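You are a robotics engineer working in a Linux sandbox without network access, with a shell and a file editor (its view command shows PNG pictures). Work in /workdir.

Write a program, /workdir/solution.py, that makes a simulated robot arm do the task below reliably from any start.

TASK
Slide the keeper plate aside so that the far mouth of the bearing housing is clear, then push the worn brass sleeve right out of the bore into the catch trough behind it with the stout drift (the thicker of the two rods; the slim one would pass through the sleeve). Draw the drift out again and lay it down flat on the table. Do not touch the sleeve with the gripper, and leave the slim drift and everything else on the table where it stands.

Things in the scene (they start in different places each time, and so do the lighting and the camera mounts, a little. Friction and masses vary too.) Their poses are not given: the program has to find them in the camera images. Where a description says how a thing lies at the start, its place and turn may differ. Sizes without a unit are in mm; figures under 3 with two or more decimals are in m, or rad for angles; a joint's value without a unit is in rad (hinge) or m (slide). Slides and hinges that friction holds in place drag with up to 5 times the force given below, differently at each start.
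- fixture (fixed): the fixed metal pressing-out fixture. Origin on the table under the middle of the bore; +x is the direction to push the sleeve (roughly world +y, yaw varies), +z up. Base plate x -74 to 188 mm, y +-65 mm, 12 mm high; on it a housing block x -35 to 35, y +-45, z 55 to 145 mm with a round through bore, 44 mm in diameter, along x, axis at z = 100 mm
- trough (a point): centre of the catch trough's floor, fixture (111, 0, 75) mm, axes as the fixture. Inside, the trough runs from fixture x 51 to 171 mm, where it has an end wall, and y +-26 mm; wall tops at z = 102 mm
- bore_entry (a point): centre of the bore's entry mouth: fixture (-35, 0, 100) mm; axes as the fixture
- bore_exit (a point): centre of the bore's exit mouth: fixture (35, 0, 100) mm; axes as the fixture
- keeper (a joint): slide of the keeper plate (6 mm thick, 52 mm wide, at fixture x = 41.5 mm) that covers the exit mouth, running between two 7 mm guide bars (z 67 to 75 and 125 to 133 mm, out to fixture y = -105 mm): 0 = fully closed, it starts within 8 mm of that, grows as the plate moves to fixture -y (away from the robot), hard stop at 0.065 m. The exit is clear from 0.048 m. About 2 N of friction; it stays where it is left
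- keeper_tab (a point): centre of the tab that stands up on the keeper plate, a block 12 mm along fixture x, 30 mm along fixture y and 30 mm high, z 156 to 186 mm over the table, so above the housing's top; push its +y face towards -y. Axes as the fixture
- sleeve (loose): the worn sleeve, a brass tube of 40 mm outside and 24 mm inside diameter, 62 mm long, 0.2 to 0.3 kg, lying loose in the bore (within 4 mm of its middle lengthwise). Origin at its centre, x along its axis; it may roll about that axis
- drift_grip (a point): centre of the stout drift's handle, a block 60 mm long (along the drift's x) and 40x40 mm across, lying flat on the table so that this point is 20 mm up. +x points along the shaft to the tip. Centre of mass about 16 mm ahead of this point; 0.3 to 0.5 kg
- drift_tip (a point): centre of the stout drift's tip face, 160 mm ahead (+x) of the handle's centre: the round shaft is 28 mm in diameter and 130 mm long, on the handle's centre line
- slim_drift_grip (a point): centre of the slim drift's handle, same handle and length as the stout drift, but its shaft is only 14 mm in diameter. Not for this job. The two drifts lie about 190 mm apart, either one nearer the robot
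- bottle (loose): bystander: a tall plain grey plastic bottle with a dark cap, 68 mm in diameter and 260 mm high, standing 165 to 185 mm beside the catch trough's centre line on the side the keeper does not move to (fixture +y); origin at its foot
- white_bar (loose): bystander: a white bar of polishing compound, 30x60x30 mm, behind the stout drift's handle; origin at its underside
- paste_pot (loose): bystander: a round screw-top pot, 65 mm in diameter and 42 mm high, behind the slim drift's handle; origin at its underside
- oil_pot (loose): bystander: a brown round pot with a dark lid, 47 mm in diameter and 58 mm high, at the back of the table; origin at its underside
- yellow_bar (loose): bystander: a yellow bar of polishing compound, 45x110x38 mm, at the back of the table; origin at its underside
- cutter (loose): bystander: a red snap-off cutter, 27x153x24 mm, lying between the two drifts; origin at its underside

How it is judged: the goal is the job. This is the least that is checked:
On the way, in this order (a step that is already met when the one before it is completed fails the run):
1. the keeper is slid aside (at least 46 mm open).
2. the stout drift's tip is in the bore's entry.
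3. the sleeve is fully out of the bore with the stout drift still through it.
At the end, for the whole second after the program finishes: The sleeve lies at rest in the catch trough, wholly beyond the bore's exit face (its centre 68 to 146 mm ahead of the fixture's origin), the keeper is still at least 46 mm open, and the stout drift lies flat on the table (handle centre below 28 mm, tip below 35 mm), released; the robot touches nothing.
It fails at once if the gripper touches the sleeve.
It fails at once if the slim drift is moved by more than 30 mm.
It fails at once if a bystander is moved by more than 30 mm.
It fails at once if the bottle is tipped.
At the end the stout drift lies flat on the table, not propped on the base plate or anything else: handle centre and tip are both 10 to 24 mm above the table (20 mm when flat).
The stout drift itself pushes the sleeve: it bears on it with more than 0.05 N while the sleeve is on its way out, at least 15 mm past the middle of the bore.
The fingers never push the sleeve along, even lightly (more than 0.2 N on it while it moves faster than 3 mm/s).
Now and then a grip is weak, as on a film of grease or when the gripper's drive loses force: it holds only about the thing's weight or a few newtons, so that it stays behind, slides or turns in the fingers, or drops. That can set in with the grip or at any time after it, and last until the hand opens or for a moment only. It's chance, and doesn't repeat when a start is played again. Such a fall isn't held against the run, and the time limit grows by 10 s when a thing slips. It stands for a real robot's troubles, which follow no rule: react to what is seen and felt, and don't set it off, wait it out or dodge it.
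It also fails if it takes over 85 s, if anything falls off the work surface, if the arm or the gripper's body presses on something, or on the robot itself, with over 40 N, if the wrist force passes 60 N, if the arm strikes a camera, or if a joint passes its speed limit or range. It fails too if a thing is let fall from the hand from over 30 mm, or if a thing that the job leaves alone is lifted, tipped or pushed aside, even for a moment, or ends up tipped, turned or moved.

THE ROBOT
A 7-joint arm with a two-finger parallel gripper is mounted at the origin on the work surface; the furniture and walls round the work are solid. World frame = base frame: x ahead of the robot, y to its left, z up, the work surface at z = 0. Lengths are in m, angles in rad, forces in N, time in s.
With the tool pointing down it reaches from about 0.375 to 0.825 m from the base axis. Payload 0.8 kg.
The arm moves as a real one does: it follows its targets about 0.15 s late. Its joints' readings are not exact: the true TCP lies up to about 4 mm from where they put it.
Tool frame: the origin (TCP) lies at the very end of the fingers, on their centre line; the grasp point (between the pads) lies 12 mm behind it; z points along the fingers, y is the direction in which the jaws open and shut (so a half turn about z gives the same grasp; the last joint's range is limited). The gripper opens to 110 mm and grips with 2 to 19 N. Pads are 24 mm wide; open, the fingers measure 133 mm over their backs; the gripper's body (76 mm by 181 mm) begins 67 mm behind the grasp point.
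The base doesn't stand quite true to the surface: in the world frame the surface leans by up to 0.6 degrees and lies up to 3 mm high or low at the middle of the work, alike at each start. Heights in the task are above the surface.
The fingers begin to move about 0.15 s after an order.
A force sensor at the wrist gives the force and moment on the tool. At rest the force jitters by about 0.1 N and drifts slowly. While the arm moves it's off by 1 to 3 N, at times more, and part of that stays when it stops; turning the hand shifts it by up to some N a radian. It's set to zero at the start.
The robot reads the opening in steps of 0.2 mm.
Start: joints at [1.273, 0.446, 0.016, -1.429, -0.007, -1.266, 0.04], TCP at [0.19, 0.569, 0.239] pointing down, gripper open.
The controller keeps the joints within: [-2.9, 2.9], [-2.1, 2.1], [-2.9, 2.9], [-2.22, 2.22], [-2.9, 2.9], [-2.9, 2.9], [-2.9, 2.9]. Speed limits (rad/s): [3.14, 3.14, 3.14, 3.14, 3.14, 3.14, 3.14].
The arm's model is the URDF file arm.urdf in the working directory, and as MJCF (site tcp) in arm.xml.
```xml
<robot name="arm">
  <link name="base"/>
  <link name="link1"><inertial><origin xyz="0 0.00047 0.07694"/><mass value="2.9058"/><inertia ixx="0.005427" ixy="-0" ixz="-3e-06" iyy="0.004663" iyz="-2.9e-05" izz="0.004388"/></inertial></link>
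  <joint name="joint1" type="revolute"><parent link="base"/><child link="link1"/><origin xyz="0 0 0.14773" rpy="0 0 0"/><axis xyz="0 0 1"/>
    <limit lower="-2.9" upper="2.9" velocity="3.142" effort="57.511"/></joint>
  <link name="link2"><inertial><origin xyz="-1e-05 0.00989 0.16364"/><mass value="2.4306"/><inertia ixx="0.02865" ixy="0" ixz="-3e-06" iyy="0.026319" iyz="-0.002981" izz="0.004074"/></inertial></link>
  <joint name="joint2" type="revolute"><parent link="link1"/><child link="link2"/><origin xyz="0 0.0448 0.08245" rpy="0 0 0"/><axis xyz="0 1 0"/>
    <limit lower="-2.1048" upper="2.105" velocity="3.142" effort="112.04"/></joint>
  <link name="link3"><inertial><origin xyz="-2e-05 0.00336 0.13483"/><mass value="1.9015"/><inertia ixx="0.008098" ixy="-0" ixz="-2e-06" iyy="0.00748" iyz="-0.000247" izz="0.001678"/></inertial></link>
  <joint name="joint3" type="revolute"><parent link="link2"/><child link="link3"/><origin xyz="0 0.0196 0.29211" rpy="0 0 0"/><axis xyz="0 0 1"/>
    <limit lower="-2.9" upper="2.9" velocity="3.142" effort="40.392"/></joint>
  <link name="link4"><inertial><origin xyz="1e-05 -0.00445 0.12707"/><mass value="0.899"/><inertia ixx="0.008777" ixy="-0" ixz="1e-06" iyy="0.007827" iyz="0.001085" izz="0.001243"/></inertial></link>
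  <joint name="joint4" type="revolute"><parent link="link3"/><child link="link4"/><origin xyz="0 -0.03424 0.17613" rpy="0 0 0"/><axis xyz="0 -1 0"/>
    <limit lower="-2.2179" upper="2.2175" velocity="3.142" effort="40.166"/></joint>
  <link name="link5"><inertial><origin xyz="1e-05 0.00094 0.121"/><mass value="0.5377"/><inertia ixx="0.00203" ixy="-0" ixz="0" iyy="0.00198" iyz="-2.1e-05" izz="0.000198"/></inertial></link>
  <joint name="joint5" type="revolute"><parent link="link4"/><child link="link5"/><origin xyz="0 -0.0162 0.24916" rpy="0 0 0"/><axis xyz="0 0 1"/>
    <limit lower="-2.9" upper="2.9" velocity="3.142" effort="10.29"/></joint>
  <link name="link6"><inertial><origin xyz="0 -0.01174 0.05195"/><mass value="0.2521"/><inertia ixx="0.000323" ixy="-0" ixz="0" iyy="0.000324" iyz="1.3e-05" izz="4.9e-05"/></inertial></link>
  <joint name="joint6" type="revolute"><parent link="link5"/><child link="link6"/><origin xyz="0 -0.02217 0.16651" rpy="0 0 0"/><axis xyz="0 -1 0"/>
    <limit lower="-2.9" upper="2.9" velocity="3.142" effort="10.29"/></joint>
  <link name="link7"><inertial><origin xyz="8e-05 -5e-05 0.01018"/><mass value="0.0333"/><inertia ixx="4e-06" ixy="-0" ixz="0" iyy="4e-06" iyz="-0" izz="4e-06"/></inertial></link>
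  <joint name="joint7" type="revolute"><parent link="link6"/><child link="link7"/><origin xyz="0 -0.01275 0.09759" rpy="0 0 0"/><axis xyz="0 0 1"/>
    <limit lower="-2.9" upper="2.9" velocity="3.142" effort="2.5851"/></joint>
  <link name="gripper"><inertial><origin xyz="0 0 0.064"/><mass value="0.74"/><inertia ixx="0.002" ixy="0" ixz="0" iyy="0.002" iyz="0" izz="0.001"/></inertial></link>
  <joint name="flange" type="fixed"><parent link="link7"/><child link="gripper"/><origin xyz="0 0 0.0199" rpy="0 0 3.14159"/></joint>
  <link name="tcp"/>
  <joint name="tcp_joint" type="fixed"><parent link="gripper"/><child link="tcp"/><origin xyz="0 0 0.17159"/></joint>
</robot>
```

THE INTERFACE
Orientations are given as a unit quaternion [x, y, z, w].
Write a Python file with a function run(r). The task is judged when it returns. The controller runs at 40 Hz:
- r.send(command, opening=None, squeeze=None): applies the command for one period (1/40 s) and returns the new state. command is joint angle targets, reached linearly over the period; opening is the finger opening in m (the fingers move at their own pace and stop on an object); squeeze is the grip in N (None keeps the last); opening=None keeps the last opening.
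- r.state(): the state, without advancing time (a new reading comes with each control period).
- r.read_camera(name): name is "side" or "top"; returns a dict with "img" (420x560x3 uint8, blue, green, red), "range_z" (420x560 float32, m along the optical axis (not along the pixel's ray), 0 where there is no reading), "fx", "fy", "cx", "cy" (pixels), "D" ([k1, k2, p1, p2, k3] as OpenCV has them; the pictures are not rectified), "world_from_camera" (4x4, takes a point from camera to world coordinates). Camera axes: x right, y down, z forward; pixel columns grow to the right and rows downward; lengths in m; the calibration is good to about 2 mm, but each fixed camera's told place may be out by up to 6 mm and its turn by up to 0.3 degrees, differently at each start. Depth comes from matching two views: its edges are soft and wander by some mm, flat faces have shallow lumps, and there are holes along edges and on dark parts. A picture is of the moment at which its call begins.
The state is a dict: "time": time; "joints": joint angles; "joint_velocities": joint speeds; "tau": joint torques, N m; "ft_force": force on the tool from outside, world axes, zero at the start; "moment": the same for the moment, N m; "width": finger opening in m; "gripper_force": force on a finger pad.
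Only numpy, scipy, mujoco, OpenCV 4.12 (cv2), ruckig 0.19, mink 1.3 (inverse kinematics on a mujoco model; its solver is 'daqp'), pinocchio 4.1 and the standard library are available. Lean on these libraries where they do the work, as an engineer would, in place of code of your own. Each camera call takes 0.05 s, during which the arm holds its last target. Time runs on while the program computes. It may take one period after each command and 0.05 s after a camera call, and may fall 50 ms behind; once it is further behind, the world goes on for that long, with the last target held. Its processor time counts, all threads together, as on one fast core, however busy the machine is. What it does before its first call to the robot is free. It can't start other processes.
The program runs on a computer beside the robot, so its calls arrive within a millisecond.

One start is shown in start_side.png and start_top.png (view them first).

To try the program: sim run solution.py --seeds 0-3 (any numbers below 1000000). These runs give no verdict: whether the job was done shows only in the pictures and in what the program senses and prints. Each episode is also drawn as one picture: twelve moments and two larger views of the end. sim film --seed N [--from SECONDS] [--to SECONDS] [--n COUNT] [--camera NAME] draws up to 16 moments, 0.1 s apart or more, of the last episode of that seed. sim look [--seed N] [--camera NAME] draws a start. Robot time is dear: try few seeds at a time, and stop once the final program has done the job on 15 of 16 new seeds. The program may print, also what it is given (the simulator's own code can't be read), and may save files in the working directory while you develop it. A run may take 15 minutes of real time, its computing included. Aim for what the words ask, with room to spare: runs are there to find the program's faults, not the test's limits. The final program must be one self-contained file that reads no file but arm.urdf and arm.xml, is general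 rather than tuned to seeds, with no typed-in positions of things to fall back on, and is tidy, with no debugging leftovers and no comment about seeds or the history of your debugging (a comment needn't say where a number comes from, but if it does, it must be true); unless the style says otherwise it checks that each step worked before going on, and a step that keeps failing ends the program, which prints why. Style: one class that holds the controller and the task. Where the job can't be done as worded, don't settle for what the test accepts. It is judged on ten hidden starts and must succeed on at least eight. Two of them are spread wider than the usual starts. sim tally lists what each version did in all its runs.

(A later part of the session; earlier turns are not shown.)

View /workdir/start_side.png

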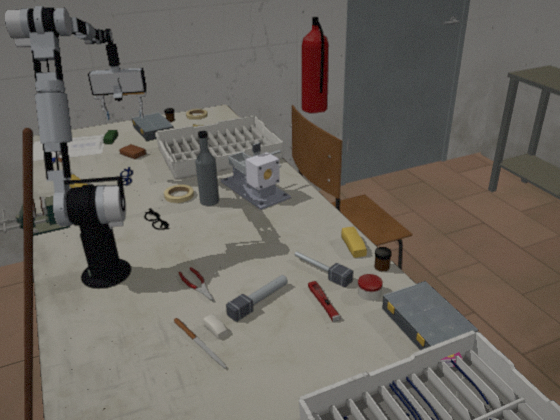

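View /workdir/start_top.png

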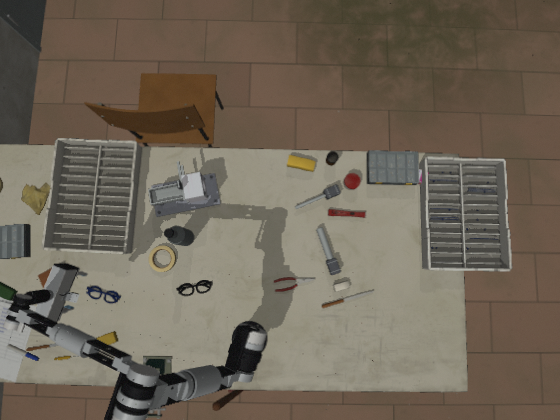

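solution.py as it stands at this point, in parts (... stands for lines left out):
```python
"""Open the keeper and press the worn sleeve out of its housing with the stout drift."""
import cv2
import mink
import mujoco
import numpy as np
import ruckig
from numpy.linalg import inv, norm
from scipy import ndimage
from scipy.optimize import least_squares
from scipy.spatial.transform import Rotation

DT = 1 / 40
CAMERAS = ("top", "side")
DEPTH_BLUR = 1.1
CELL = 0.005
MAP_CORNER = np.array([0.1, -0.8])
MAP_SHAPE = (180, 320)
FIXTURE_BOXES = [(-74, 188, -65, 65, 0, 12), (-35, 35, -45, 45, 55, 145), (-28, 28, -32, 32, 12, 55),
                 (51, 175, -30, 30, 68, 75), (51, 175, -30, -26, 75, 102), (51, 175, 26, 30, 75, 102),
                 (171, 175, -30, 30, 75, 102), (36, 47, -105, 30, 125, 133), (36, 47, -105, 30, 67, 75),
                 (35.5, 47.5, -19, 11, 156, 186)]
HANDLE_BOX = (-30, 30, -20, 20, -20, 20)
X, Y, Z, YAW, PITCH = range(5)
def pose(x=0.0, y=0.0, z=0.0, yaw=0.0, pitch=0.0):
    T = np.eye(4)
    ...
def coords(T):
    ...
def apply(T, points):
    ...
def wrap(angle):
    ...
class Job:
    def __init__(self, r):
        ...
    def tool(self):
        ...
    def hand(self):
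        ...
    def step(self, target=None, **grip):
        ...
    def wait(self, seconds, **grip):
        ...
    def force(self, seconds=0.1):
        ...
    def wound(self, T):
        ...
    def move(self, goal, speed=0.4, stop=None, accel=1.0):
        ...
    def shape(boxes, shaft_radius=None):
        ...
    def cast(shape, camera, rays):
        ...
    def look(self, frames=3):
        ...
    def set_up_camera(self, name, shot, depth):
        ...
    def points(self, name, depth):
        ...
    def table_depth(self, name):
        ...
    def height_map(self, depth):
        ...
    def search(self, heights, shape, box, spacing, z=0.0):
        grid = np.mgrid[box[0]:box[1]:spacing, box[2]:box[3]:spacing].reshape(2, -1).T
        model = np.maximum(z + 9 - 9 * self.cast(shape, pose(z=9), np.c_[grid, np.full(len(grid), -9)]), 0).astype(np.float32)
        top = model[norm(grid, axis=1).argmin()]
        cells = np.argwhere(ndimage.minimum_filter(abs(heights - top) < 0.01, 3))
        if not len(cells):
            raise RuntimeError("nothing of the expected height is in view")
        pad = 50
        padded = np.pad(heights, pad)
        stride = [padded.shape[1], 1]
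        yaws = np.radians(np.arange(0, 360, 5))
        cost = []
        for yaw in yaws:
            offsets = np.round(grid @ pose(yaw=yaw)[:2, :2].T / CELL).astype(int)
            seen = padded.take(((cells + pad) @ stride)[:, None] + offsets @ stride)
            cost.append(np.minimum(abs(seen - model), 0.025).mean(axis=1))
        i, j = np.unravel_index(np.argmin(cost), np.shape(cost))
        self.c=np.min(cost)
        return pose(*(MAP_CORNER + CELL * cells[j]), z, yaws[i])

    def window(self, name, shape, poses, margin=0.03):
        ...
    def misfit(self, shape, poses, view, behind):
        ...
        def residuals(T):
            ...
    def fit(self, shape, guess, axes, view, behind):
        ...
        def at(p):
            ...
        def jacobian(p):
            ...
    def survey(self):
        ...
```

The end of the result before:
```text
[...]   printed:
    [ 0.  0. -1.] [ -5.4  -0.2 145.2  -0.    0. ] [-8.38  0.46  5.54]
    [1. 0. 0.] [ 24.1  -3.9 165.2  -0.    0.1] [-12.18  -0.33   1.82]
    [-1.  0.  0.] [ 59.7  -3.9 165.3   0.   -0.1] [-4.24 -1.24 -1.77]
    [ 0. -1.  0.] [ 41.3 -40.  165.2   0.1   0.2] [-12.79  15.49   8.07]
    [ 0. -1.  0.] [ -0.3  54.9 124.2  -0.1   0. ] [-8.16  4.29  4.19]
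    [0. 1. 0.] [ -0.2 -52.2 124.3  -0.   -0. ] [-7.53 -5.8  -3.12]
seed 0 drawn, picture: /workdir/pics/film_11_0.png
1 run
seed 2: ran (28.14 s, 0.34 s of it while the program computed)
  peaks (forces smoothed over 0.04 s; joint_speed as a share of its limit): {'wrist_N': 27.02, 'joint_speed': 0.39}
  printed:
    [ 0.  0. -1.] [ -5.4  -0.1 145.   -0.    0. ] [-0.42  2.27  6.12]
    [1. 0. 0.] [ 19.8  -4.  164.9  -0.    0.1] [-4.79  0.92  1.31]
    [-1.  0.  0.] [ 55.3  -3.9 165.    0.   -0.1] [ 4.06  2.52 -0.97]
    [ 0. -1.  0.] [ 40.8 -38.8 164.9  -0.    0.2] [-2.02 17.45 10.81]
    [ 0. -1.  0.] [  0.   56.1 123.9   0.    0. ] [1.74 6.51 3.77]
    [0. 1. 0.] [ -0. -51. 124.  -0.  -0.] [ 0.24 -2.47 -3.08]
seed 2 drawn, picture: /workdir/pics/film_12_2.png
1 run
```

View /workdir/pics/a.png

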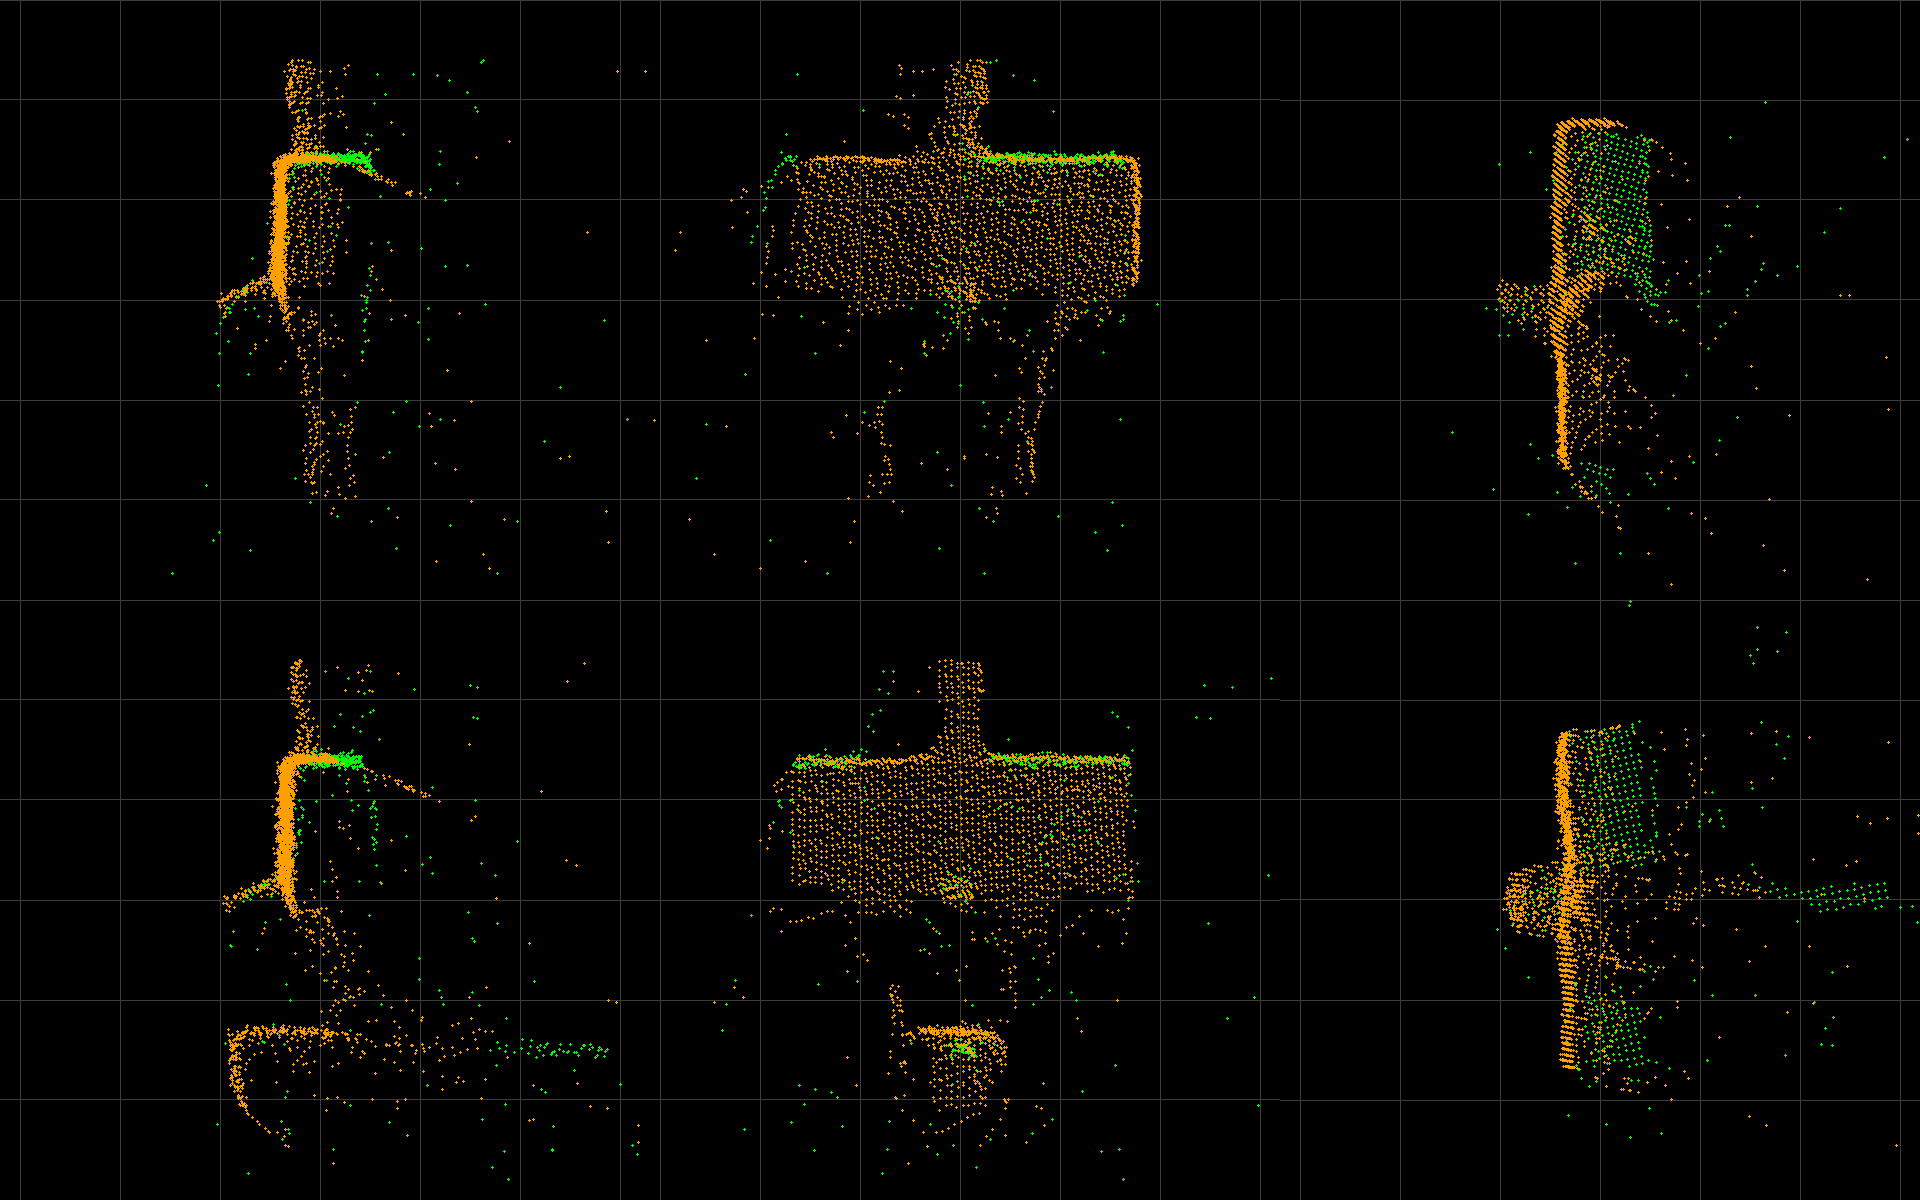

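```bash
cd /workdir; cp solution.py dev/draft0.py; cat > solution.py <<'E'
"""Open the keeper and press the worn sleeve out of its housing with the stout drift.

Parts are found by rendering their shapes into the depth pictures and comparing. The cameras are
less exact than the bore's clearance, so the fixture is also touched in x, y and z while the keeper
is opened, and both cameras are shifted to agree with the touches. Whenever the grip fails, the
drift is set down, found again and picked up afresh.

Poses are 4x4 matrices in m. The hand frame has its origin at the TCP, z up the fingers towards the
wrist, and x along the shaft of the drift it holds.
"""
import itertools

import cv2
import mink
import mujoco
import numpy as np
import ruckig
from numpy.linalg import inv, norm
from scipy import ndimage
from scipy.optimize import least_squares
from scipy.spatial.transform import Rotation

X, Y, Z, YAW, PITCH = range(5)

# Shapes, as boxes (x0, x1, y0, y1, z0, z1) and rods along x (x0, x1, radius), in mm.
FIXTURE_BOXES = [
    (-74, 188, -65, 65, 0, 12), (-28, 28, -32, 32, 12, 55), (-35, 35, -45, 45, 55, 145),  # plate, foot, housing
    (36, 47, -105, 32, 67, 75), (36, 47, -105, 32, 125, 133),  # guide bars
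    (51, 177, -32, 32, 68, 75), (171, 177, -32, 32, 75, 102),  # trough floor and end
    (51, 177, -32, -26, 75, 102), (51, 177, 26, 32, 75, 102),  # trough sides
]
KEEPER_BOXES = [(35.5, 47.5, -15, 15, 156, 186), (38.5, 44.5, -26, 26, 75, 125)]
HANDLE_BOX = (-30, 30, -20, 20, -20, 20)
STOUT_ROD, SLIM_ROD, SLEEVE_ROD = (30, 160, 14), (30, 160, 7), (-31, 31, 20)

# Places in the fixture's frame.
HOUSING_TOP, BORE_Z, BORE_ENTRY = 0.145, 0.100, -0.035
TAB_X, TAB_TOP, TAB_HALF_X, TAB_HALF_Y = 0.0415, 0.186, 0.006, 0.015
KEEPER_STOP, KEEPER_CLEAR = 0.065, 0.055
TAB_PUSH_Z = 0.165  # fingertip height for touching the tab
TIP_READY, TIP_DONE = -0.075, 0.068  # the drift's tip before and after the stroke
TIP_SUPPORTED = 0.015  # pushed in this far, the drift can be left hanging in the bore
SLEEVE_Z, SLEEVE_CAUGHT = 0.095, 0.082  # the sleeve's centre when all of it lies in the trough

# Drift and hand.
DRIFT_TIP, HANDLE_WIDTH = 0.160, 0.040
GRASP = (0.015, 0.0, -0.014)  # the TCP in the drift's frame, at its centre of mass
FINGER_HALF_X, FINGER_HALF_Y = 0.012, 0.0086  # the shut fingers, where they meet the tab
BODY_HALF_X, BODY_HALF_Y, BODY_Z = 0.055, 0.091, 0.079
OPENING, SQUEEZE = 0.064, 19.0
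SLIP_LIMIT = 0.008  # movement of either end of the drift in the hand that counts as a slip
ATTEMPTS = 5

DT = 1 / 40
JOINT_SPEED, WRIST_RANGE = 2.4, 2.7
TRAVEL_Z = 0.32  # fingertip height that clears the bottle

CAMERAS = ("top", "side")
DEPTH_BLUR = 1.1  # pixels
CELL, MAP_CORNER, MAP_SHAPE = 0.005, np.array([0.1, -0.8]), (180, 320)  # height map ahead of the robot


def pose(x=0.0, y=0.0, z=0.0, yaw=0.0, pitch=0.0):
    T = np.eye(4)
    T[:3, :3] = Rotation.from_euler("ZY", [yaw, pitch]).as_matrix()
    T[:3, 3] = x, y, z
    return T


def coords(T):
    """The inverse of pose(); any roll is dropped."""
    return np.array([*T[:3, 3], np.arctan2(T[1, 0], T[0, 0]), -np.arcsin(T[2, 0])])


def apply(T, points):
    return np.asarray(points) @ T[:3, :3].T + T[:3, 3]


def wrap(angle):
    return (angle + np.pi) % (2 * np.pi) - np.pi


def grid(*axes):
    return np.array(list(itertools.product(*axes)), float)


class SleeveJob:
    """The arm's controller, its perception and the task."""

    DRIFT_AXIS = grid(np.linspace(-0.02, 0.15, 11), [0], [0])
    DRIFT_ENDS = grid([0, DRIFT_TIP], [0], [0])
    FINGERS = grid([0], [-0.035, 0, 0.035], [0])
    BODY = grid(np.linspace(-BODY_HALF_X, BODY_HALF_X, 4), np.linspace(-BODY_HALF_Y, BODY_HALF_Y, 7), [BODY_Z])

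    def __init__(self, r):
        self.r = r
        model = mujoco.MjModel.from_xml_path("arm.xml")
        self.planned, self.measured = mink.Configuration(model), mink.Configuration(model)
        self.reach = mink.FrameTask("tcp", "site", position_cost=1.0, orientation_cost=0.3)
        self.elbow_up = mink.PostureTask(model, cost=[0, 0, 0.02, 0, 0, 0, 0])
        self.elbow_up.set_target(np.zeros(model.nq))
        self.limits = [mink.ConfigurationLimit(model, min_distance_from_limits=0.02)]

        self.fixture_shape = self.shape(FIXTURE_BOXES + KEEPER_BOXES)
        self.keeper_shape = self.shape(KEEPER_BOXES)
        self.sleeve_shape = self.shape([], SLEEVE_ROD)
        self.stout_shape = self.shape([HANDLE_BOX], STOUT_ROD)
        self.slim_shape = self.shape([HANDLE_BOX], SLIM_ROD)

        self.rays, self.mount = {}, {}  # per camera: pixel rays, and pose in the world
        self.scene = {}  # per camera: depth of the scene without the stout drift
        self.heights = None  # height map of that scene
        self.fixture = self.drift = None  # poses where last seen
        self.hold = None  # the drift's pose in the hand, while it is gripped
        self.slipped = self.sleeve_caught = False
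        self.flip = 0.0  # 0 or pi: which way round the gripper is in the hand frame

        self.state = r.state()
        self.planned.update(self.state["joints"])
        self.target = self.hand()
        self.home = self.target[:2, 3].copy()

    # ------------------------------------------------------------------ task

    def run(self):
        self.survey()
        self.open_keeper()
        for _ in range(ATTEMPTS):
            if self.pick_up():
                if not self.sleeve_caught:
                    self.press_out()
                self.carry_to_free_spot()
            self.let_go()
            trouble = self.inspect()
            if not trouble:
                return
            self.report(trouble)
        raise RuntimeError(f"after {ATTEMPTS} attempts {trouble}")

    def report(self, text):
        print(f"{self.state['time']:.1f} s: {text}")

    def survey(self):
        """Find the fixture and the stout drift, and remember the rest of the scene."""
        view = self.look(frames=5)
        table = {name: self.table_depth(name) for name in CAMERAS}
        guess = self.search(self.height_map(view["top"]), self.fixture_shape, (-0.09, 0.2, -0.075, 0.08), 0.015)
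        self.fixture = self.fit(self.fixture_shape, guess, [X, Y, YAW], {"top": view["top"]}, table)
        from_side = self.fit(self.fixture_shape, self.fixture, [X, Y], {"side": view["side"]}, table)
        if not self.is_seen(self.fixture_shape, self.fixture, view, table):
            raise RuntimeError("the fixture is not in view")
        gap = (from_side - self.fixture)[:3, 3]
        self.mount["side"] = pose(*-gap) @ self.mount["side"]

        heights = self.height_map(view["top"])
        for _ in range(3):
            guess = self.search(heights, self.stout_shape, (-0.042, 0.176, -0.028, 0.029), 0.007, HANDLE_WIDTH / 2)
            self.drift = self.fit(self.stout_shape, guess, [X, Y, YAW], view, table)
            stout, slim = (self.cost(self.misfit(shape, [self.drift], view, table, self.stout_shape)(self.drift))
                           for shape in (self.stout_shape, self.slim_shape))
            if stout < slim and self.is_seen(self.stout_shape, self.drift, view, table):
                break
            cv2.circle(heights, self.cells(guess[:3, 3])[::-1], 6, 0, -1)
        else:
            raise RuntimeError("the stout drift is not in view")

        for name in CAMERAS:
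            covered = np.isfinite(self.cast(self.stout_shape, inv(self.drift) @ self.mount[name], self.rays[name]))
            self.scene[name] = np.where(ndimage.binary_dilation(covered, iterations=3), table[name], view[name])
        self.shift_world(gap / 2 @ self.fixture[:3, :3])

    def shift_world(self, offset):
        """Move the cameras, and all they have seen, by an offset in the fixture's axes."""
        shift = pose(*self.fixture[:3, :3] @ offset)
        self.fixture, self.drift = shift @ self.fixture, shift @ self.drift
        self.mount = {name: shift @ T for name, T in self.mount.items()}
        self.heights = self.height_map(self.scene["top"], floor=self.fixture[Z, 3])
        self.heights[self.cells(apply(self.fixture, grid([TAB_X], np.arange(-0.08, 0, CELL), [0])))] = TAB_TOP

    def open_keeper(self):
        """Feel for the housing's top, the tab's front and the keeper's hard stop."""
        self.choose_flip()
        self.step(opening=0.0, squeeze=SQUEEZE)
        self.travel(self.fixture @ pose(z=HOUSING_TOP + 0.018), TRAVEL_Z)
        z = self.touch(pose(z=HOUSING_TOP - 0.015), "the housing's top")[Z]
        self.shift_world([0, 0, z - HOUSING_TOP])
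        self.move(self.fixture @ pose(0.004, -0.004, TAB_PUSH_Z))
        x = self.touch(pose(TAB_X, -0.004, TAB_PUSH_Z), "the keeper's tab")[X]
        self.shift_world([x + FINGER_HALF_X - (TAB_X - TAB_HALF_X), 0, 0])
        for y in (0.0, 0.038):
            self.move(self.fixture @ pose(0.012, y, TAB_PUSH_Z))

        y_stop = TAB_HALF_Y + FINGER_HALF_Y - KEEPER_STOP
        for limit in (15.0, 19.0, 23.0):
            self.travel(self.fixture @ pose(TAB_X, 0.038, TAB_PUSH_Z), over_map=False)
            stopped = not self.push(self.fixture @ pose(TAB_X, y_stop - 0.03, TAB_PUSH_Z), 0.03, limit)
            y = coords(inv(self.fixture) @ self.hand())[Y]
            self.move(self.fixture @ pose(TAB_X, y + 0.012, TAB_PUSH_Z))
            self.travel(self.fixture @ pose(-0.18, 0, TAB_TOP + 0.025), over_map=False)
            self.wait(0.2)
            if stopped and self.keeper_opening(self.look()) > KEEPER_CLEAR:
                self.shift_world([0, y - y_stop, 0])
                return
            self.report("the keeper has not reached its stop")
        raise RuntimeError("the keeper does not open")

    def touch(self, goal, what):
        """Creep towards a goal in the fixture's frame; returns where the fingers met something."""
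        if self.push(self.fixture @ goal, 0.02, 4.0):
            raise RuntimeError(f"could not feel {what}")
        return coords(inv(self.fixture) @ self.hand())

    def pick_up(self):
        """Grip the handle and raise the drift, or level it if it hangs in the bore."""
        if abs(coords(self.drift)[PITCH]) > 0.7:
            raise RuntimeError("the drift stands too steeply to be gripped")
        grasp = self.drift @ pose(*GRASP)
        self.choose_flip()
        self.step(opening=OPENING)
        self.travel(grasp @ pose(z=0.055))
        if not self.push(grasp, 0.06, 8.0):
            self.report("the fingers are blocked on the way to the handle")
            return False
        self.wait(0.2)
        self.wait(0.6, opening=0.0, squeeze=SQUEEZE)
        self.hold, self.slipped = inv(pose(*GRASP)), False
        if self.grip_fails():
            self.report("the fingers have no firm grip on the handle")
            return False
        if self.in_bore(self.drift):
            self.move(self.on_bore_axis(self.tip(self.drift)[X] - 0.003), 0.05, self.grip_fails)
            return not self.slipped
        x, y, z, yaw, _ = coords(grasp)
        self.move(pose(x, y, z + 0.06, yaw), 0.15, self.grip_fails)
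        return self.check_hold()

    def press_out(self):
        """Line the drift up with the bore and push it through."""
        if not self.in_bore(self.held()):
            self.travel(self.on_bore_axis(TIP_READY), stop=self.grip_fails)
            if not self.check_hold():
                return
        if not self.push(self.on_bore_axis(TIP_DONE), 0.045, 12.0, self.grip_fails) and not self.slipped:
            self.report("the drift is blocked on its way through the bore")
        self.check_hold()

    def carry_to_free_spot(self):
        """Draw the drift out and bring it over free table, unless it is safer left in the bore."""
        def stay():
            return self.empty() or (self.grip_fails() and self.bore_supports_drift())

        if stay():
            return
        if self.in_bore(self.held()):
            stroke = self.tip(self.held())[X] - TIP_READY
            if not self.push(pose(*-stroke * self.fixture[:3, X]) @ self.target, 0.08, 15.0, stay):
                self.report("the drift did not come out of the bore")
                return
            self.check_hold()
        if not self.empty():
            x, y, _, yaw, _ = coords(self.free_spot() @ pose(*GRASP))
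            self.travel(pose(x, y, self.target[Z, 3], yaw), stop=self.empty)

    def let_go(self):
        """Lower the drift until something bears it, open the fingers and draw them away."""
        if self.hold is not None and not self.empty():
            x, y, z, yaw, pitch = coords(self.target)
            table = self.fixture[Z, 3]
            if self.bore_supports_drift():
                overhang = BORE_ENTRY - coords(inv(self.fixture) @ self.target)[X]
                end = table + BORE_Z + GRASP[Z] - 0.006 - 0.2 * overhang
            else:
                end = table + 0.003
            self.push(pose(x, y, min(z, end), yaw, pitch), 0.045, 12.0, self.empty)
            self.wait(0.2)
        self.hold = None
        self.wait(0.6, opening=OPENING)
        self.move(self.target @ pose(z=0.06), 0.2)

    def inspect(self):
        """Stand back and look; returns what is still wrong, if anything."""
        self.travel(pose(*self.home, TRAVEL_Z, coords(self.target)[YAW]))
        self.wait(0.2)
        view = self.look()
        if self.keeper_opening(view) < KEEPER_CLEAR:
            raise RuntimeError("the keeper is no longer open")
        self.sleeve_caught = self.sleeve_place(view) > SLEEVE_CAUGHT
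        self.drift = self.find_moved_drift(view)
        if not self.sleeve_caught:
            return "the sleeve is not in the trough"
        ends = apply(self.drift, self.DRIFT_ENDS)[:, Z] - self.fixture[Z, 3]
        under = self.heights[self.cells(apply(self.drift, self.DRIFT_AXIS))]
        if ends.max() > 0.028 or under.max() > 0.009 or self.over_base_plate(self.drift):
            return "the drift does not lie flat on the table"
        return None

    # ------------------------------------------------------------------ the drift in the hand

    def held(self):
        return self.hand() @ self.hold

    def tip(self, drift):
        """The drift's tip in the fixture's frame."""
        return apply(inv(self.fixture) @ drift, [DRIFT_TIP, 0, 0])

    def in_bore(self, drift):
        """Whether the shaft is in the bore or right at its mouth."""
        x, y, z = self.tip(drift)
        return x > BORE_ENTRY - 0.01 and abs(y) < 0.035 and abs(z - BORE_Z) < 0.04

    def bore_supports_drift(self):
        return self.in_bore(self.held()) and self.tip(self.held())[X] > TIP_SUPPORTED

    def over_base_plate(self, drift):
        plate = np.array(FIXTURE_BOXES[0]) / 1000
        p = apply(inv(self.fixture) @ drift, self.DRIFT_AXIS)[:, :2]
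        return ((p > plate[0:4:2] - 0.015) & (p < plate[1:4:2] + 0.015)).all(axis=1).any()

    def on_bore_axis(self, tip_x):
        """The hand pose that lays the drift on the bore's axis with its tip at tip_x."""
        return self.fixture @ pose(tip_x - DRIFT_TIP, 0, BORE_Z) @ pose(*GRASP)

    def empty(self):
        return self.state["width"] < 0.015

    def grip_fails(self):
        """Whether the grip has given way at any time since the fingers closed."""
        if abs(self.state["width"] - HANDLE_WIDTH) > 0.003 or self.state["gripper_force"] < SQUEEZE / 2:
            self.slipped = True
        return self.slipped

    def check_hold(self):
        """Look at the drift in the hand; True if it still sits as it was gripped."""
        self.wait(0.25)
        if not self.empty():
            view, hand, gripped = self.without_arm(self.look(frames=2)), self.hand(), inv(pose(*GRASP))
            pivot = pose(z=-GRASP[Z])
            guesses = [hand @ pivot @ pose(x, 0, z, 0, pitch) @ inv(pivot) @ gripped for x, z, pitch in
                       grid([0, -0.02], [0, -0.012], [0, 0.12, -0.12, 0.25, -0.25, 0.42, -0.42, 0.6])]
            guess = self.best_of(self.stout_shape, guesses, view)
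            seen = inv(hand) @ self.fit(self.stout_shape, guess, [X, Y, Z, PITCH], view, self.scene)
            moved = apply(seen, self.DRIFT_ENDS) - apply(gripped, self.DRIFT_ENDS)
            if abs(moved[:, [X, Z]]).max() > SLIP_LIMIT:
                self.hold, self.slipped = seen, True
        if self.grip_fails():
            self.report("the drift has dropped" if self.empty() else "the grip on the drift has given way")
        return not self.slipped

    def free_spot(self):
        """The nearest pose in which the drift can lie on bare table, with room for the hand."""
        level = ndimage.median_filter(self.heights, 3)
        room = CELL * ndimage.distance_transform_edt(abs(level) < 0.0075)
        headroom = CELL * ndimage.distance_transform_edt(self.heights < BODY_Z - 0.01)
        here = coords(self.held())
        places = grid(np.arange(-0.3, 0.3, 0.01), np.arange(-0.3, 0.3, 0.01), [0]) + [*here[:2], 0]
        places = places[abs(norm(places, axis=1) - 0.58) < 0.16]
        low = np.vstack([self.DRIFT_AXIS, self.FINGERS + GRASP])
        best, spot = -np.inf, None
        for turn in np.radians(np.arange(-90, 91, 15)):
            turned = pose(yaw=here[YAW] + turn)
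            gap = np.minimum(room[self.cells(places[:, None] + apply(turned, low))].min(axis=1) - 0.02,
                             headroom[self.cells(places[:, None] + apply(turned, self.BODY + GRASP))].min(axis=1))
            score = 8 * np.minimum(gap, 0.035) - norm(places[:, :2] - here[:2], axis=1) - 0.1 * abs(turn)
            score[(gap < 0.005) | (abs(self.wrist_angle(places.T, here[YAW] + turn)) > WRIST_RANGE)] = -np.inf
            if score.max() > best:
                best, spot = score.max(), pose(*places[score.argmax()]) @ turned
        if spot is None:
            raise RuntimeError("there is no free place to lay the drift")
        return spot

    # ------------------------------------------------------------------ motion

    def tool(self):
        """The tool frame in the hand frame."""
        return pose(yaw=self.flip) @ np.diag([1.0, -1.0, -1.0, 1.0])

    def hand(self):
        self.measured.update(self.state["joints"])
        return self.measured.get_transform_frame_to_world("tcp", "site").as_matrix() @ inv(self.tool())

    def wrist_angle(self, place, yaw):
        """Roughly the last joint's angle with the hand at this place and yaw."""
        return wrap(np.arctan2(place[Y], place[X]) - yaw - self.flip)

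    def choose_flip(self):
        """Take the way round that keeps the last joint further from its limits at drift and bore."""
        stops = coords(self.drift), coords(self.on_bore_axis(TIP_READY))
        angles = np.array([self.wrist_angle(c, c[YAW]) for c in stops])
        if abs(wrap(angles + np.pi)).max() < abs(angles).max() - 0.3:
            self.flip = np.pi - self.flip
            self.target = self.target @ pose(yaw=np.pi)

    def step(self, **grip):
        """Servo towards the target for one control period."""
        self.reach.set_target(mink.SE3.from_matrix(self.target @ self.tool()))
        before = self.planned.q
        for _ in range(2):
            velocity = mink.solve_ik(self.planned, [self.reach, self.elbow_up], DT, "daqp", 1e-6, limits=self.limits)
            self.planned.integrate_inplace(velocity, DT)
        change = self.planned.q - before
        self.planned.update(before + change / max(1.0, abs(change).max() / (JOINT_SPEED * DT)))
        self.state = self.r.send(self.planned.q, **grip)

    def wait(self, seconds, **grip):
        for _ in range(round(seconds / DT)):
            self.step(**grip)

    def unwound(self, T):
        """coords(), with the whole turns of yaw that keep the last joint within its range."""
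        c = coords(T)
        c[YAW] = np.arctan2(c[Y], c[X]) - self.flip - self.wrist_angle(c, c[YAW])
        return c

    def move(self, goal, speed=0.3, stop=None):
        """Move the hand in a straight line; False if stop() cut the move short."""
        a, b = self.unwound(self.target), self.unwound(goal)
        length = max(norm((b - a)[:3]), 0.25 * norm((b - a)[3:]))
        if length < 1e-4:
            return True
        request, profile = ruckig.InputParameter(1), ruckig.Trajectory(1)
        request.target_position = [length]
        request.max_velocity, request.max_jerk = [speed], [12.0]
        request.max_acceleration = [1.5 if self.hold is None else 0.8]
        ruckig.Ruckig(1).calculate(request, profile)
        for t in np.arange(DT, profile.duration + DT, DT):
            if stop and stop():
                return False
            share = profile.at_time(min(t, profile.duration))[0][0] / length
            self.target = pose(*(a + share * (b - a)))
            self.step()
        return True

    def push(self, goal, speed, limit, stop=None):
        """Move until the force against the motion has risen by limit; True if the goal was reached."""
        self.wait(0.2)
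        readings = []
        for _ in range(4):
            self.step()
            readings.append(self.state["ft_force"])
        way = (goal - self.target)[:3, 3]
        way /= max(norm(way), 1e-9)
        unloaded = np.mean(readings, axis=0)

        def halt():
            force = self.state["ft_force"] - unloaded
            return -force @ way > limit or norm(force) > limit + 15 or bool(stop and stop())

        if self.move(goal, speed, halt):
            return True
        self.target = pose(*coords(self.hand()))
        return False

    def travel(self, goal, min_z=0.0, stop=None, over_map=True):
        """Go up, across and down to the goal, high enough to clear what lies between."""
        a, b = self.unwound(self.target), self.unwound(goal)
        z = max(a[Z], b[Z], min_z)
        if over_map:
            outline = [self.FINGERS, self.BODY]
            if self.hold is not None:
                outline.append(apply(self.hold, self.DRIFT_AXIS) - [0, 0, HANDLE_WIDTH / 2])
            swept = np.vstack([apply(pose(c[X], c[Y], 0, c[YAW]), np.vstack(outline)) for c in np.linspace(a, b, 50)])
            tops = cv2.dilate(self.heights, cv2.getStructuringElement(cv2.MORPH_ELLIPSE, (11, 11)))
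            z = max(z, self.fixture[Z, 3] + (tops[self.cells(swept)] - swept[:, Z]).max() + 0.015)
        speed = 0.5 if self.hold is None else 0.25
        return all(self.move(pose(c[X], c[Y], height, c[YAW], c[PITCH]), speed, stop)
                   for c, height in ((a, z), (b, z), (b, b[Z])))

    # ------------------------------------------------------------------ cameras

    def look(self, frames=3):
        """Averaged depth pictures by camera name, NaN where there is no reading."""
        view = {}
        for name in CAMERAS:
            shots = [self.r.read_camera(name) for _ in range(frames)]
            depth = np.stack([shot["range_z"] for shot in shots])
            count = (depth > 0).sum(axis=0)
            view[name] = np.where(count > 0, depth.sum(axis=0) / np.maximum(count, 1), np.nan)
            if name not in self.rays:
                self.set_up_camera(name, shots[0], view[name])
        return view

    def set_up_camera(self, name, shot, depth):
        """Work out the pixel rays, and level the camera so that it sees the table at z = 0."""
        K = np.array([[shot["fx"], 0, shot["cx"]], [0, shot["fy"], shot["cy"]], [0, 0, 1]])
        pixels = np.dstack(np.indices(depth.shape, float)[::-1]).reshape(-1, 1, 2)
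        slopes = cv2.undistortPoints(pixels, K, np.asarray(shot["D"])).reshape(*depth.shape, 2)
        self.rays[name] = np.dstack([slopes, np.ones(depth.shape)])
        self.mount[name] = shot["world_from_camera"]
        p = self.points(name, depth)[::2, ::2].reshape(-1, 3)
        p = p[(abs(p[:, Z]) < 0.025) & (p[:, X] > 0.2) & (norm(p, axis=1) < 0.85)]
        A, on_table = np.c_[p[:, :2], np.ones(len(p))], np.ones(len(p), bool)
        for limit in (0.012, 0.008, 0.005, 0.005):
            plane = np.linalg.lstsq(A[on_table], p[on_table, Z], rcond=None)[0]
            on_table = abs(p[:, Z] - A @ plane) < limit
        centre, level = p[on_table].mean(axis=0), np.eye(4)
        level[:3, :3] = Rotation.from_rotvec([-plane[Y], plane[X], 0]).as_matrix()
        self.mount[name] = pose(*centre[:2]) @ level @ pose(*-centre) @ self.mount[name]

    def points(self, name, depth):
        return apply(self.mount[name], self.rays[name] * depth[..., None])

    def table_depth(self, name):
        T = self.mount[name]
        return T[Z, 3] / np.maximum(-self.rays[name] @ T[Z, :3], 1e-3)

    def without_arm(self, view):
        """Blank the pixels that show the gripper's body and the arm."""
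        cleared = {}
        for name, depth in view.items():
            high = apply(inv(self.hand()), self.points(name, depth))[..., Z] > BODY_Z - 0.025
            arm = high & ~(abs(depth - self.scene[name]) < 0.015)
            cleared[name] = np.where(ndimage.binary_dilation(arm, iterations=3), np.nan, depth)
        return cleared

    @staticmethod
    def cells(points):
        """Height map indices of world points."""
        index = np.clip(np.round((points[..., :2] - MAP_CORNER) / CELL), 0, np.subtract(MAP_SHAPE, 1)).astype(int)
        return index[..., X], index[..., Y]

    def height_map(self, depth, floor=0.0):
        """Heights over the table from the top camera's depth, -1 where there is no table."""
        p = self.points("top", depth).reshape(-1, 3) - [0, 0, floor]
        p = p[(p[:, Z] > -0.02) & (p[:, Z] < 0.3)]
        heights = np.full(MAP_SHAPE, -1, np.float32)
        np.maximum.at(heights, self.cells(p), p[:, Z])
        heights[[0, -1]] = heights[:, [0, -1]] = -1
        return np.where(heights == -1, ndimage.maximum_filter(heights, 3), heights)

    # ------------------------------------------------------------------ finding things

    @staticmethod
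    def shape(boxes, rod=None):
        """A MuJoCo model and data to cast rays at."""
        spec = mujoco.MjSpec()
        for box in boxes:
            low, high = np.reshape(box, (3, 2)).T / 1000
            spec.worldbody.add_geom(type=mujoco.mjtGeom.mjGEOM_BOX, pos=(low + high) / 2, size=(high - low) / 2)
        if rod:
            start, end, radius = np.array(rod) / 1000
            spec.worldbody.add_geom(type=mujoco.mjtGeom.mjGEOM_CYLINDER, size=[radius, 0, 0],
                                    fromto=[start, 0, 0, end, 0, 0])
        model = spec.compile()
        data = mujoco.MjData(model)
        mujoco.mj_forward(model, data)
        return model, data

    @staticmethod
    def cast(shape, camera, rays):
        """Depth of the shape along each ray of a camera posed in the shape's frame; inf for a miss."""
        n = rays.size // 3
        hit, depth = np.empty(n, np.int32), np.empty(n)
        directions = (rays.reshape(-1, 3) @ camera[:3, :3].T).ravel()
        mujoco.mj_multiRay(*shape, camera[:3, 3].copy(), directions, None, True, -1, hit, depth, None, n, 10.0)
        return np.where(hit < 0, np.inf, depth).reshape(rays.shape[:-1])

    def search(self, heights, shape, extent, spacing, z=0.0):
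        """The place and yaw, anywhere on the height map, that best match a shape resting at height z."""
        samples = grid(np.arange(*extent[:2], spacing), np.arange(*extent[2:], spacing))
        far = 9.0
        reach = self.cast(shape, pose(z=far), np.c_[samples, np.full(len(samples), -far)])
        expected = np.maximum(z + far * (1 - reach), 0).astype(np.float32)
        origin_height = expected[norm(samples, axis=1).argmin()]
        places = np.argwhere(ndimage.minimum_filter(abs(heights - origin_height) < 0.01, 3))
        if not len(places):
            raise RuntimeError("nothing of the expected height is in view")
        border = 50
        padded = np.pad(heights, border)
        strides = [padded.shape[1], 1]
        yaws, costs = np.radians(np.arange(0, 360, 5)), []
        for yaw in yaws:
            offsets = np.round(samples @ pose(yaw=yaw)[:2, :2].T / CELL).astype(int)
            seen = padded.take(((places + border) @ strides)[:, None] + offsets @ strides)
            costs.append(np.minimum(abs(seen - expected), 0.025).mean(axis=1))
        turn, place = np.unravel_index(np.argmin(costs), np.shape(costs))
        return pose(*(MAP_CORNER + CELL * places[place]), z, yaws[turn])

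    def window(self, name, shape, poses):
        """The picture rows and columns that cover the shape in all these poses, with a margin."""
        model, data = shape
        corners = grid([-1, 1], [-1, 1], [-1, 1])
        hull = np.vstack([corners * (size + 0.015) @ R.reshape(3, 3).T + centre
                          for centre, R, size in zip(data.geom_xpos, data.geom_xmat, model.geom_aabb[:, 3:])])
        p = np.vstack([apply(inv(self.mount[name]) @ T, hull) for T in poses])
        u, v = p[:, X] / p[:, Z], p[:, Y] / p[:, Z]
        rays = self.rays[name]
        return (slice(*np.searchsorted(rays[:, rays.shape[1] // 2, Y], [v.min(), v.max()])),
                slice(*np.searchsorted(rays[rays.shape[0] // 2, :, X], [u.min(), u.max()])))

    def misfit(self, shape, poses, view, behind, extent=None):
        """A function of pose: the shape drawn over the depth behind it, less the view, in units of noise."""
        patches = []
        for name, depth in view.items():
            window = self.window(name, extent or shape, poses)
            seen, back = depth[window], behind[name][window]
            if min(seen.shape) < 2:
                continue
            slope = np.nan_to_num(np.hypot(*np.gradient(seen)), nan=0.05)
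            noise = np.hypot(0.003, 0.4 * ndimage.maximum_filter(slope, 3))
            fine_rays = cv2.resize(self.rays[name][window], None, fx=2, fy=2)
            fine_back = np.nan_to_num(back).repeat(2, axis=0).repeat(2, axis=1)
            patches.append((self.mount[name], fine_rays, fine_back, back - seen, noise))
        if not patches:
            raise RuntimeError("a part is out of sight of both cameras")

        def residuals(T):
            parts = []
            for mount, fine_rays, fine_back, rise, noise in patches:
                drawn = np.maximum(fine_back - self.cast(shape, inv(T) @ mount, fine_rays), 0)
                drawn = cv2.resize(cv2.GaussianBlur(drawn, (0, 0), 2 * DEPTH_BLUR), rise.shape[::-1])
                parts.append(((rise - drawn) / noise)[np.isfinite(rise)])
            return np.concatenate(parts)
        return residuals

    @staticmethod
    def cost(residuals):
        return np.log1p((residuals / 2) ** 2).sum()

    def best_of(self, shape, poses, view):
        residuals = self.misfit(shape, poses, view, self.scene)
        return min(poses, key=lambda T: self.cost(residuals(T)))

    def fit(self, shape, guess, axes, view, behind):
        """Refine a pose along some of its own axes."""
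        residuals = self.misfit(shape, [guess], view, behind)
        steps = np.diag([0.0015, 0.0015, 0.0015, 0.015, 0.015])[axes]

        def at(p):
            return np.r_[residuals(guess @ pose(*(p @ steps))), p / 2]

        def jacobian(p):
            return np.array([at(p + d) - at(p - d) for d in np.eye(len(p)) / 2]).T

        best = least_squares(at, np.zeros(len(axes)), jacobian, loss="cauchy", f_scale=2.0, x_scale=4.0,
                             ftol=1e-4, max_nfev=10)
        return guess @ pose(*(best.x @ steps))

    def is_seen(self, shape, T, view, behind):
        """Whether the view agrees with the shape in most of the pixels that the shape would change."""
        residuals = self.misfit(shape, [T], view, behind)
        present, absent = residuals(T), residuals(pose(z=-1.0) @ T)
        changed = abs(present - absent) > 3
        return changed.sum() > 50 and np.mean(abs(present[changed]) < 3) > 0.7

    def keeper_opening(self, view):
        poses = [self.fixture @ pose(y=-y) for y in np.arange(0, 0.08, 0.002)]
        return -coords(inv(self.fixture) @ self.best_of(self.keeper_shape, poses, {"top": view["top"]}))[Y]

    def sleeve_place(self, view):
        """How far ahead of the bore's middle the sleeve's centre is."""
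        poses = [self.fixture @ pose(x, 0, SLEEVE_Z) for x in np.arange(0, 0.145, 0.003)]
        return coords(inv(self.fixture) @ self.best_of(self.sleeve_shape, poses, {"top": view["top"]}))[X]

    def find_moved_drift(self, view):
        """The stout drift's pose, from the largest thing that is new in the scene."""
        p = self.points("top", view["top"])
        x, y, z = np.moveaxis(apply(inv(self.fixture), p), -1, 0)
        on_fixture = (x > BORE_ENTRY) & (x < 0.19) & (abs(y) < 0.11) & (z > 0.06)
        new = (self.scene["top"] - view["top"] > 0.015) & (z > 0) & (z < 0.16) & ~on_fixture
        arm = ndimage.binary_dilation(z > TRAVEL_Z - 0.03, iterations=4)
        blobs, count = ndimage.label(ndimage.binary_erosion(new & ~arm))
        if not count:
            raise RuntimeError("the stout drift is lost from view")
        blob = blobs == 1 + np.bincount(blobs.ravel())[1:].argmax()
        centre = p[blob].mean(axis=0)
        axis = np.linalg.svd(p[blob][:, :2] - centre[:2], full_matrices=False)[2][0]
        along, tops = (p[blob] - centre)[:, :2] @ axis, ndimage.maximum_filter(np.where(blob, p[..., Z], 0), 5)[blob]
        slope, top = np.polyfit(along, tops, 1)
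        guesses = []
        for sign, inset, tilt in grid([1, -1], [0.02, 0.03, 0.04], [-0.1, 0, 0.1]):
            handle = sign * ((sign * along).min() + inset)
            guesses.append(pose(*(centre[:2] + handle * axis), top + slope * handle - HANDLE_WIDTH / 2,
                                np.arctan2(sign * axis[Y], sign * axis[X]), tilt - np.arctan(sign * slope)))
        drift = self.best_of(self.stout_shape, guesses, view)
        for _ in range(2):
            drift = pose(*coords(self.fit(self.stout_shape, drift, [X, Y, Z, YAW, PITCH], view, self.scene)))
        if not self.is_seen(self.stout_shape, drift, view, self.scene):
            raise RuntimeError("the stout drift is lost from view")
        x, y, z, yaw, pitch = coords(drift)
        lying = self.fixture[Z, 3] + HANDLE_WIDTH / 2
        return pose(x, y, lying, yaw) if abs(z - lying) < 0.005 and abs(pitch) < 0.04 else drift


def run(r):
    job = SleeveJob(r)
    try:
        job.run()
        job.report("done: the sleeve is in the trough and the drift lies on the table")
    except RuntimeError as error:
        job.report(f"stopped: {error}")
E
cat > dev/log.py <<'E'
import sys,pickle,os; sys.path.insert(0,'/workdir')
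from solution import *
def f(T): c=coords(T); return np.round(np.r_[c[:3]*1e3,np.degrees(c[3:])],1)
class J(SleeveJob):
    fault=None; phase=''; n=0
    def rel(s,T): return f(inv(s.fixture)@T)
    def shift_world(s,o): s.report(f'shift {np.round(np.array(o)*1e3,1)}'); super().shift_world(o)
    def keeper_opening(s,v): a=super().keeper_opening(v); s.report(f'keeper {a:.3f}'); return a
    def sleeve_place(s,v): a=super().sleeve_place(v); s.report(f'sleeve {a:.3f}'); return a
    def find_moved_drift(s,v):
        pickle.dump(dict(v=v,scene=s.scene,mount=s.mount,rays=s.rays,F=s.fixture),open('/workdir/data/last.pkl','wb'))
        a=super().find_moved_drift(v); s.report(f'found {s.rel(a)} raw {s.rel(s.last)}'); return a
    def free_spot(s): a=super().free_spot(); s.report(f'spot {s.rel(a)}'); return a
    def fit(s,*a): s.last=super().fit(*a); return s.last
    def is_seen(s,shape,T,view,behind):
        r=s.misfit(shape,[T],view,behind); p,a=r(T),r(pose(z=-1)@T); c=abs(p-a)>3; print('      seen',c.sum(),np.mean(abs(p[c])<3).round(2)); return super().is_seen(shape,T,view,behind)
    def check_hold(s):
        a=super().check_hold(); g=inv(pose(*GRASP)); m=apply(inv(s.hand())@s.last,s.DRIFT_ENDS)-apply(g,s.DRIFT_ENDS)
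        s.report(f'hold {a} handle {np.round(m[0]*1e3,1)} tip {np.round(m[1]*1e3,1)} w {s.state["width"]:.4f} g {s.state["gripper_force"]:.1f} hand {s.rel(s.hand())}'); return a
    def push(s,goal,speed,limit,stop=None):
        s.F=[]; a=super().push(goal,speed,limit,stop); F=(np.array(s.F[8:])-np.mean(s.F[8:12],0))@s.fixture[:3,:3]
        s.report(f'push {s.phase} {a} at {s.rel(s.hand())} Fmin {F.min(0).round(1)} Fmax {F.max(0).round(1)}'); return a
    F=[]
    def step(s,**g):
        s.inject(g); super().step(**g); s.F.append(s.state['ft_force']); s.spoof()
    def inject(s,g): pass
    def spoof(s): pass
    def survey(s): super().survey(); s.report(f'fixture {f(s.fixture)} drift {f(s.drift)}')
for name in ('open_keeper','pick_up','press_out','carry_to_free_spot','let_go','inspect'):
    def mk(name):
        def w(s): s.phase=name; s.t0=s.state['time']; return getattr(SleeveJob,name)(s)
        return w
    setattr(J,name,mk(name))
def go(j):
    np.set_printoptions(suppress=True,linewidth=200)
    try: j.run(); j.report('DONE')
    except RuntimeError as e: j.report(f'STOPPED {e}')
def run(r): go(J(r))
E
sim run dev/log.py --seeds 0-1
```

```text
seed 0: ran (55.64 s, 1.52 s of it while the program computed)
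  peaks (forces smoothed over 0.04 s; joint_speed as a share of its limit): {'wrist_N': 27.1, 'joint_speed': 0.77}
  printed:
          seen 3698 0.88
          seen 1376 1.0
    0.0 s: shift [1.8 4.1 0. ]
    0.0 s: fixture [585.  175.4   0.   73.3  -0. ] drift [ 591.6 -400.4   20.  -167.    -0. ]
    5.8 s: push open_keeper False at [ -0.5  -0.3 145.3  -0.    0. ] Fmin [-0.5 -0.7 -0.7] Fmax [0.7 2.  7.7]
    5.8 s: shift [0.  0.  0.3]
    7.8 s: push open_keeper False at [ 24.4  -4.  165.   -0.1   0.1] Fmin [-4.6 -0.7 -0.4] Fmax [0.7 0.4 1.7]
    7.8 s: shift [0.9 0.  0. ]
    12.2 s: push open_keeper False at [ 41.7 -39.8 164.9   0.1   0.2] Fmin [-1.7 -0.4 -0.8] Fmax [ 0.8 15.3  7.4]
    14.2 s: keeper 0.064
    14.2 s: shift [0.  1.6 0. ]
    18.2 s: push pick_up True at [-557.3 -158.1    9.7  119.6   -0. ] Fmin [-0.4 -0.2 -1.7] Fmax [0.8 1.  0.1]
    19.9 s: hold True handle [-1.  -2.5 -0.6] tip [-1.  -2.5 -3.4] w 0.0400 g 19.0 hand [-557.1 -157.7   65.2  119.6   -0.1]
    23.4 s: the grip on the drift has given way
    23.4 s: hold False handle [-4.   3.1 -3.5] tip [ -4.2   3.1 -11.3] w 0.0400 g 19.0 hand [-219.2   -2.1   87.6    0.1   -0.1]
    23.4 s: spot [-282.3    8.7   -0.3    0.1   -0. ]
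    26.6 s: push let_go True at [-267.4    8.7    6.6    0.1    0. ] Fmin [-0.7 -0.8 -0.7] Fmax [ 0.7  1.1 11.4]
    31.0 s: keeper 0.064
    31.0 s: sleeve 0.003
          seen 811 1.0
    31.0 s: found [-286.8   10.2   20.     0.2   -0. ] raw [-286.8   10.2   17.4    0.2   -0.1]
    31.0 s: the sleeve is not in the trough
    36.0 s: push pick_up True at [-271.9   10.4    9.7    0.2    0. ] Fmin [-1.  -0.6 -0.4] Fmax [0.5 1.  1. ]
    37.7 s: hold True handle [ 0.3  2.  -0.9] tip [ 0.3  2.  -3.8] w 0.0400 g 19.0 hand [-272.1   11.3   64.9    0.2    0. ]
    39.3 s: hold True handle [ 0.5  1.3 -2.4] tip [ 0.5  1.3 -4.6] w 0.0400 g 19.0 hand [-219.6    0.2   86.     0.1   -0. ]
    43.2 s: push press_out True at [-80.   -0.1  86.   -0.   -0. ] Fmin [-1.6 -1.  -0.6] Fmax [0.3 0.6 1.1]
    43.4 s: hold True handle [ 0.   2.3 -0.5] tip [-0.2  2.3  7.8] w 0.0400 g 19.0 hand [-77.3  -0.   86.   -0.    0. ]
    46.0 s: push carry_to_free_spot True at [-215.6    0.1   86.    -0.    -0. ] Fmin [-0.7 -1.  -0.7] Fmax [1.6 0.7 1. ]
    46.2 s: hold True handle [ 1.6  1.8 -2. ] tip [ 1.6  1.8 -2.2] w 0.0400 g 19.0 hand [-219.5   -0.    86.     0.    -0. ]
    46.2 s: spot [-281.4   17.3   -0.3    0.    -0. ]
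    49.4 s: push let_go True at [-266.3   17.3    6.5    0.    -0. ] Fmin [-0.8 -0.9 -0.8] Fmax [1.3 0.4 0.9]
    53.9 s: keeper 0.064
    53.9 s: sleeve 0.099
          seen 810 1.0
    53.9 s: found [-280.7   19.3   20.    -0.4   -0. ] raw [-280.7   19.3   18.    -0.4    0.3]
    53.9 s: DONE
seed 1: ran (39.13 s, 1.18 s of it while the program computed)
  peaks (forces smoothed over 0.04 s; joint_speed as a share of its limit): {'wrist_N': 23.7, 'joint_speed': 0.41}
  printed:
          seen 4668 0.82
          seen 1116 1.0
    0.0 s: shift [-4.3 -3.5  0. ]
    0.0 s: fixture [580.8  90.6   0.  104.8  -0. ] drift [ 381.9 -339.8   20.    83.5   -0. ]
    5.5 s: push open_keeper False at [  0.   0. 145.  -0.  -0.] Fmin [-0.7 -0.6 -0.3] Fmax [0.2 1.5 5.9]
    5.5 s: shift [ 0.  0. -0.]
    7.4 s: push open_keeper False at [ 22.9  -5.5 166.3  -0.    0.1] Fmin [-4.2 -0.8 -0.5] Fmax [0.3 0.5 0.9]
    7.4 s: shift [-0.6  0.   0. ]
    11.9 s: push open_keeper False at [ 42.  -41.7 164.8   0.   -0. ] Fmin [-0.7 -0.5 -0.6] Fmax [ 3.4 16.3  9.1]
    13.9 s: keeper 0.066
    13.9 s: shift [ 0.  -0.3  0. ]
    17.5 s: push pick_up True at [-351.2  296.9    9.7  -21.3   -0. ] Fmin [-0.3 -0.7 -1. ] Fmax [0.8 0.4 0.5]
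    19.2 s: hold True handle [ 1.3  2.2 -1.7] tip [ 1.3  2.2 -1.8] w 0.0400 g 19.0 hand [-350.4  297.6   64.9  -21.3   -0.1]
    21.9 s: hold True handle [-0.3  2.3 -0.7] tip [-0.3  2.3  0.9] w 0.0400 g 19.0 hand [-220.4    0.6   86.5   -0.1   -0. ]
    25.8 s: push press_out True at [-79.9   0.   86.    0.    0. ] Fmin [-1.3 -1.  -0.8] Fmax [0.7 0.5 0.8]
    26.1 s: hold True handle [-0.9  1.7  0.3] tip [-1.   1.7  3.5] w 0.0400 g 19.0 hand [-77.1   0.   86.    0.    0. ]
    28.7 s: push carry_to_free_spot True at [-216.   -0.   86.   -0.    0.] Fmin [-0.2 -0.7 -0.7] Fmax [1.8 0.7 0.7]
    28.9 s: hold True handle [ 0.1  2.4 -1.4] tip [0.  2.4 2.1] w 0.0400 g 19.0 hand [-219.9    0.1   86.    -0.     0. ]
    28.9 s: spot [-254.5  160.5    0.    -0.    -0. ]
    32.7 s: push let_go True at [-239.7  160.6    6.5   -0.     0. ] Fmin [-0.8 -0.3 -0.6] Fmax [0.4 0.8 0.7]
    37.3 s: keeper 0.066
    37.3 s: sleeve 0.099
          seen 988 1.0
    37.3 s: found [-254.8  160.    20.     0.6   -0. ] raw [-254.8  160.    17.4    0.6    0.8]
    37.3 s: DONE
seed 0 drawn, picture: /workdir/pics/film_14_0.png
seed 1 drawn, picture: /workdir/pics/film_14_1.png
2 run
```

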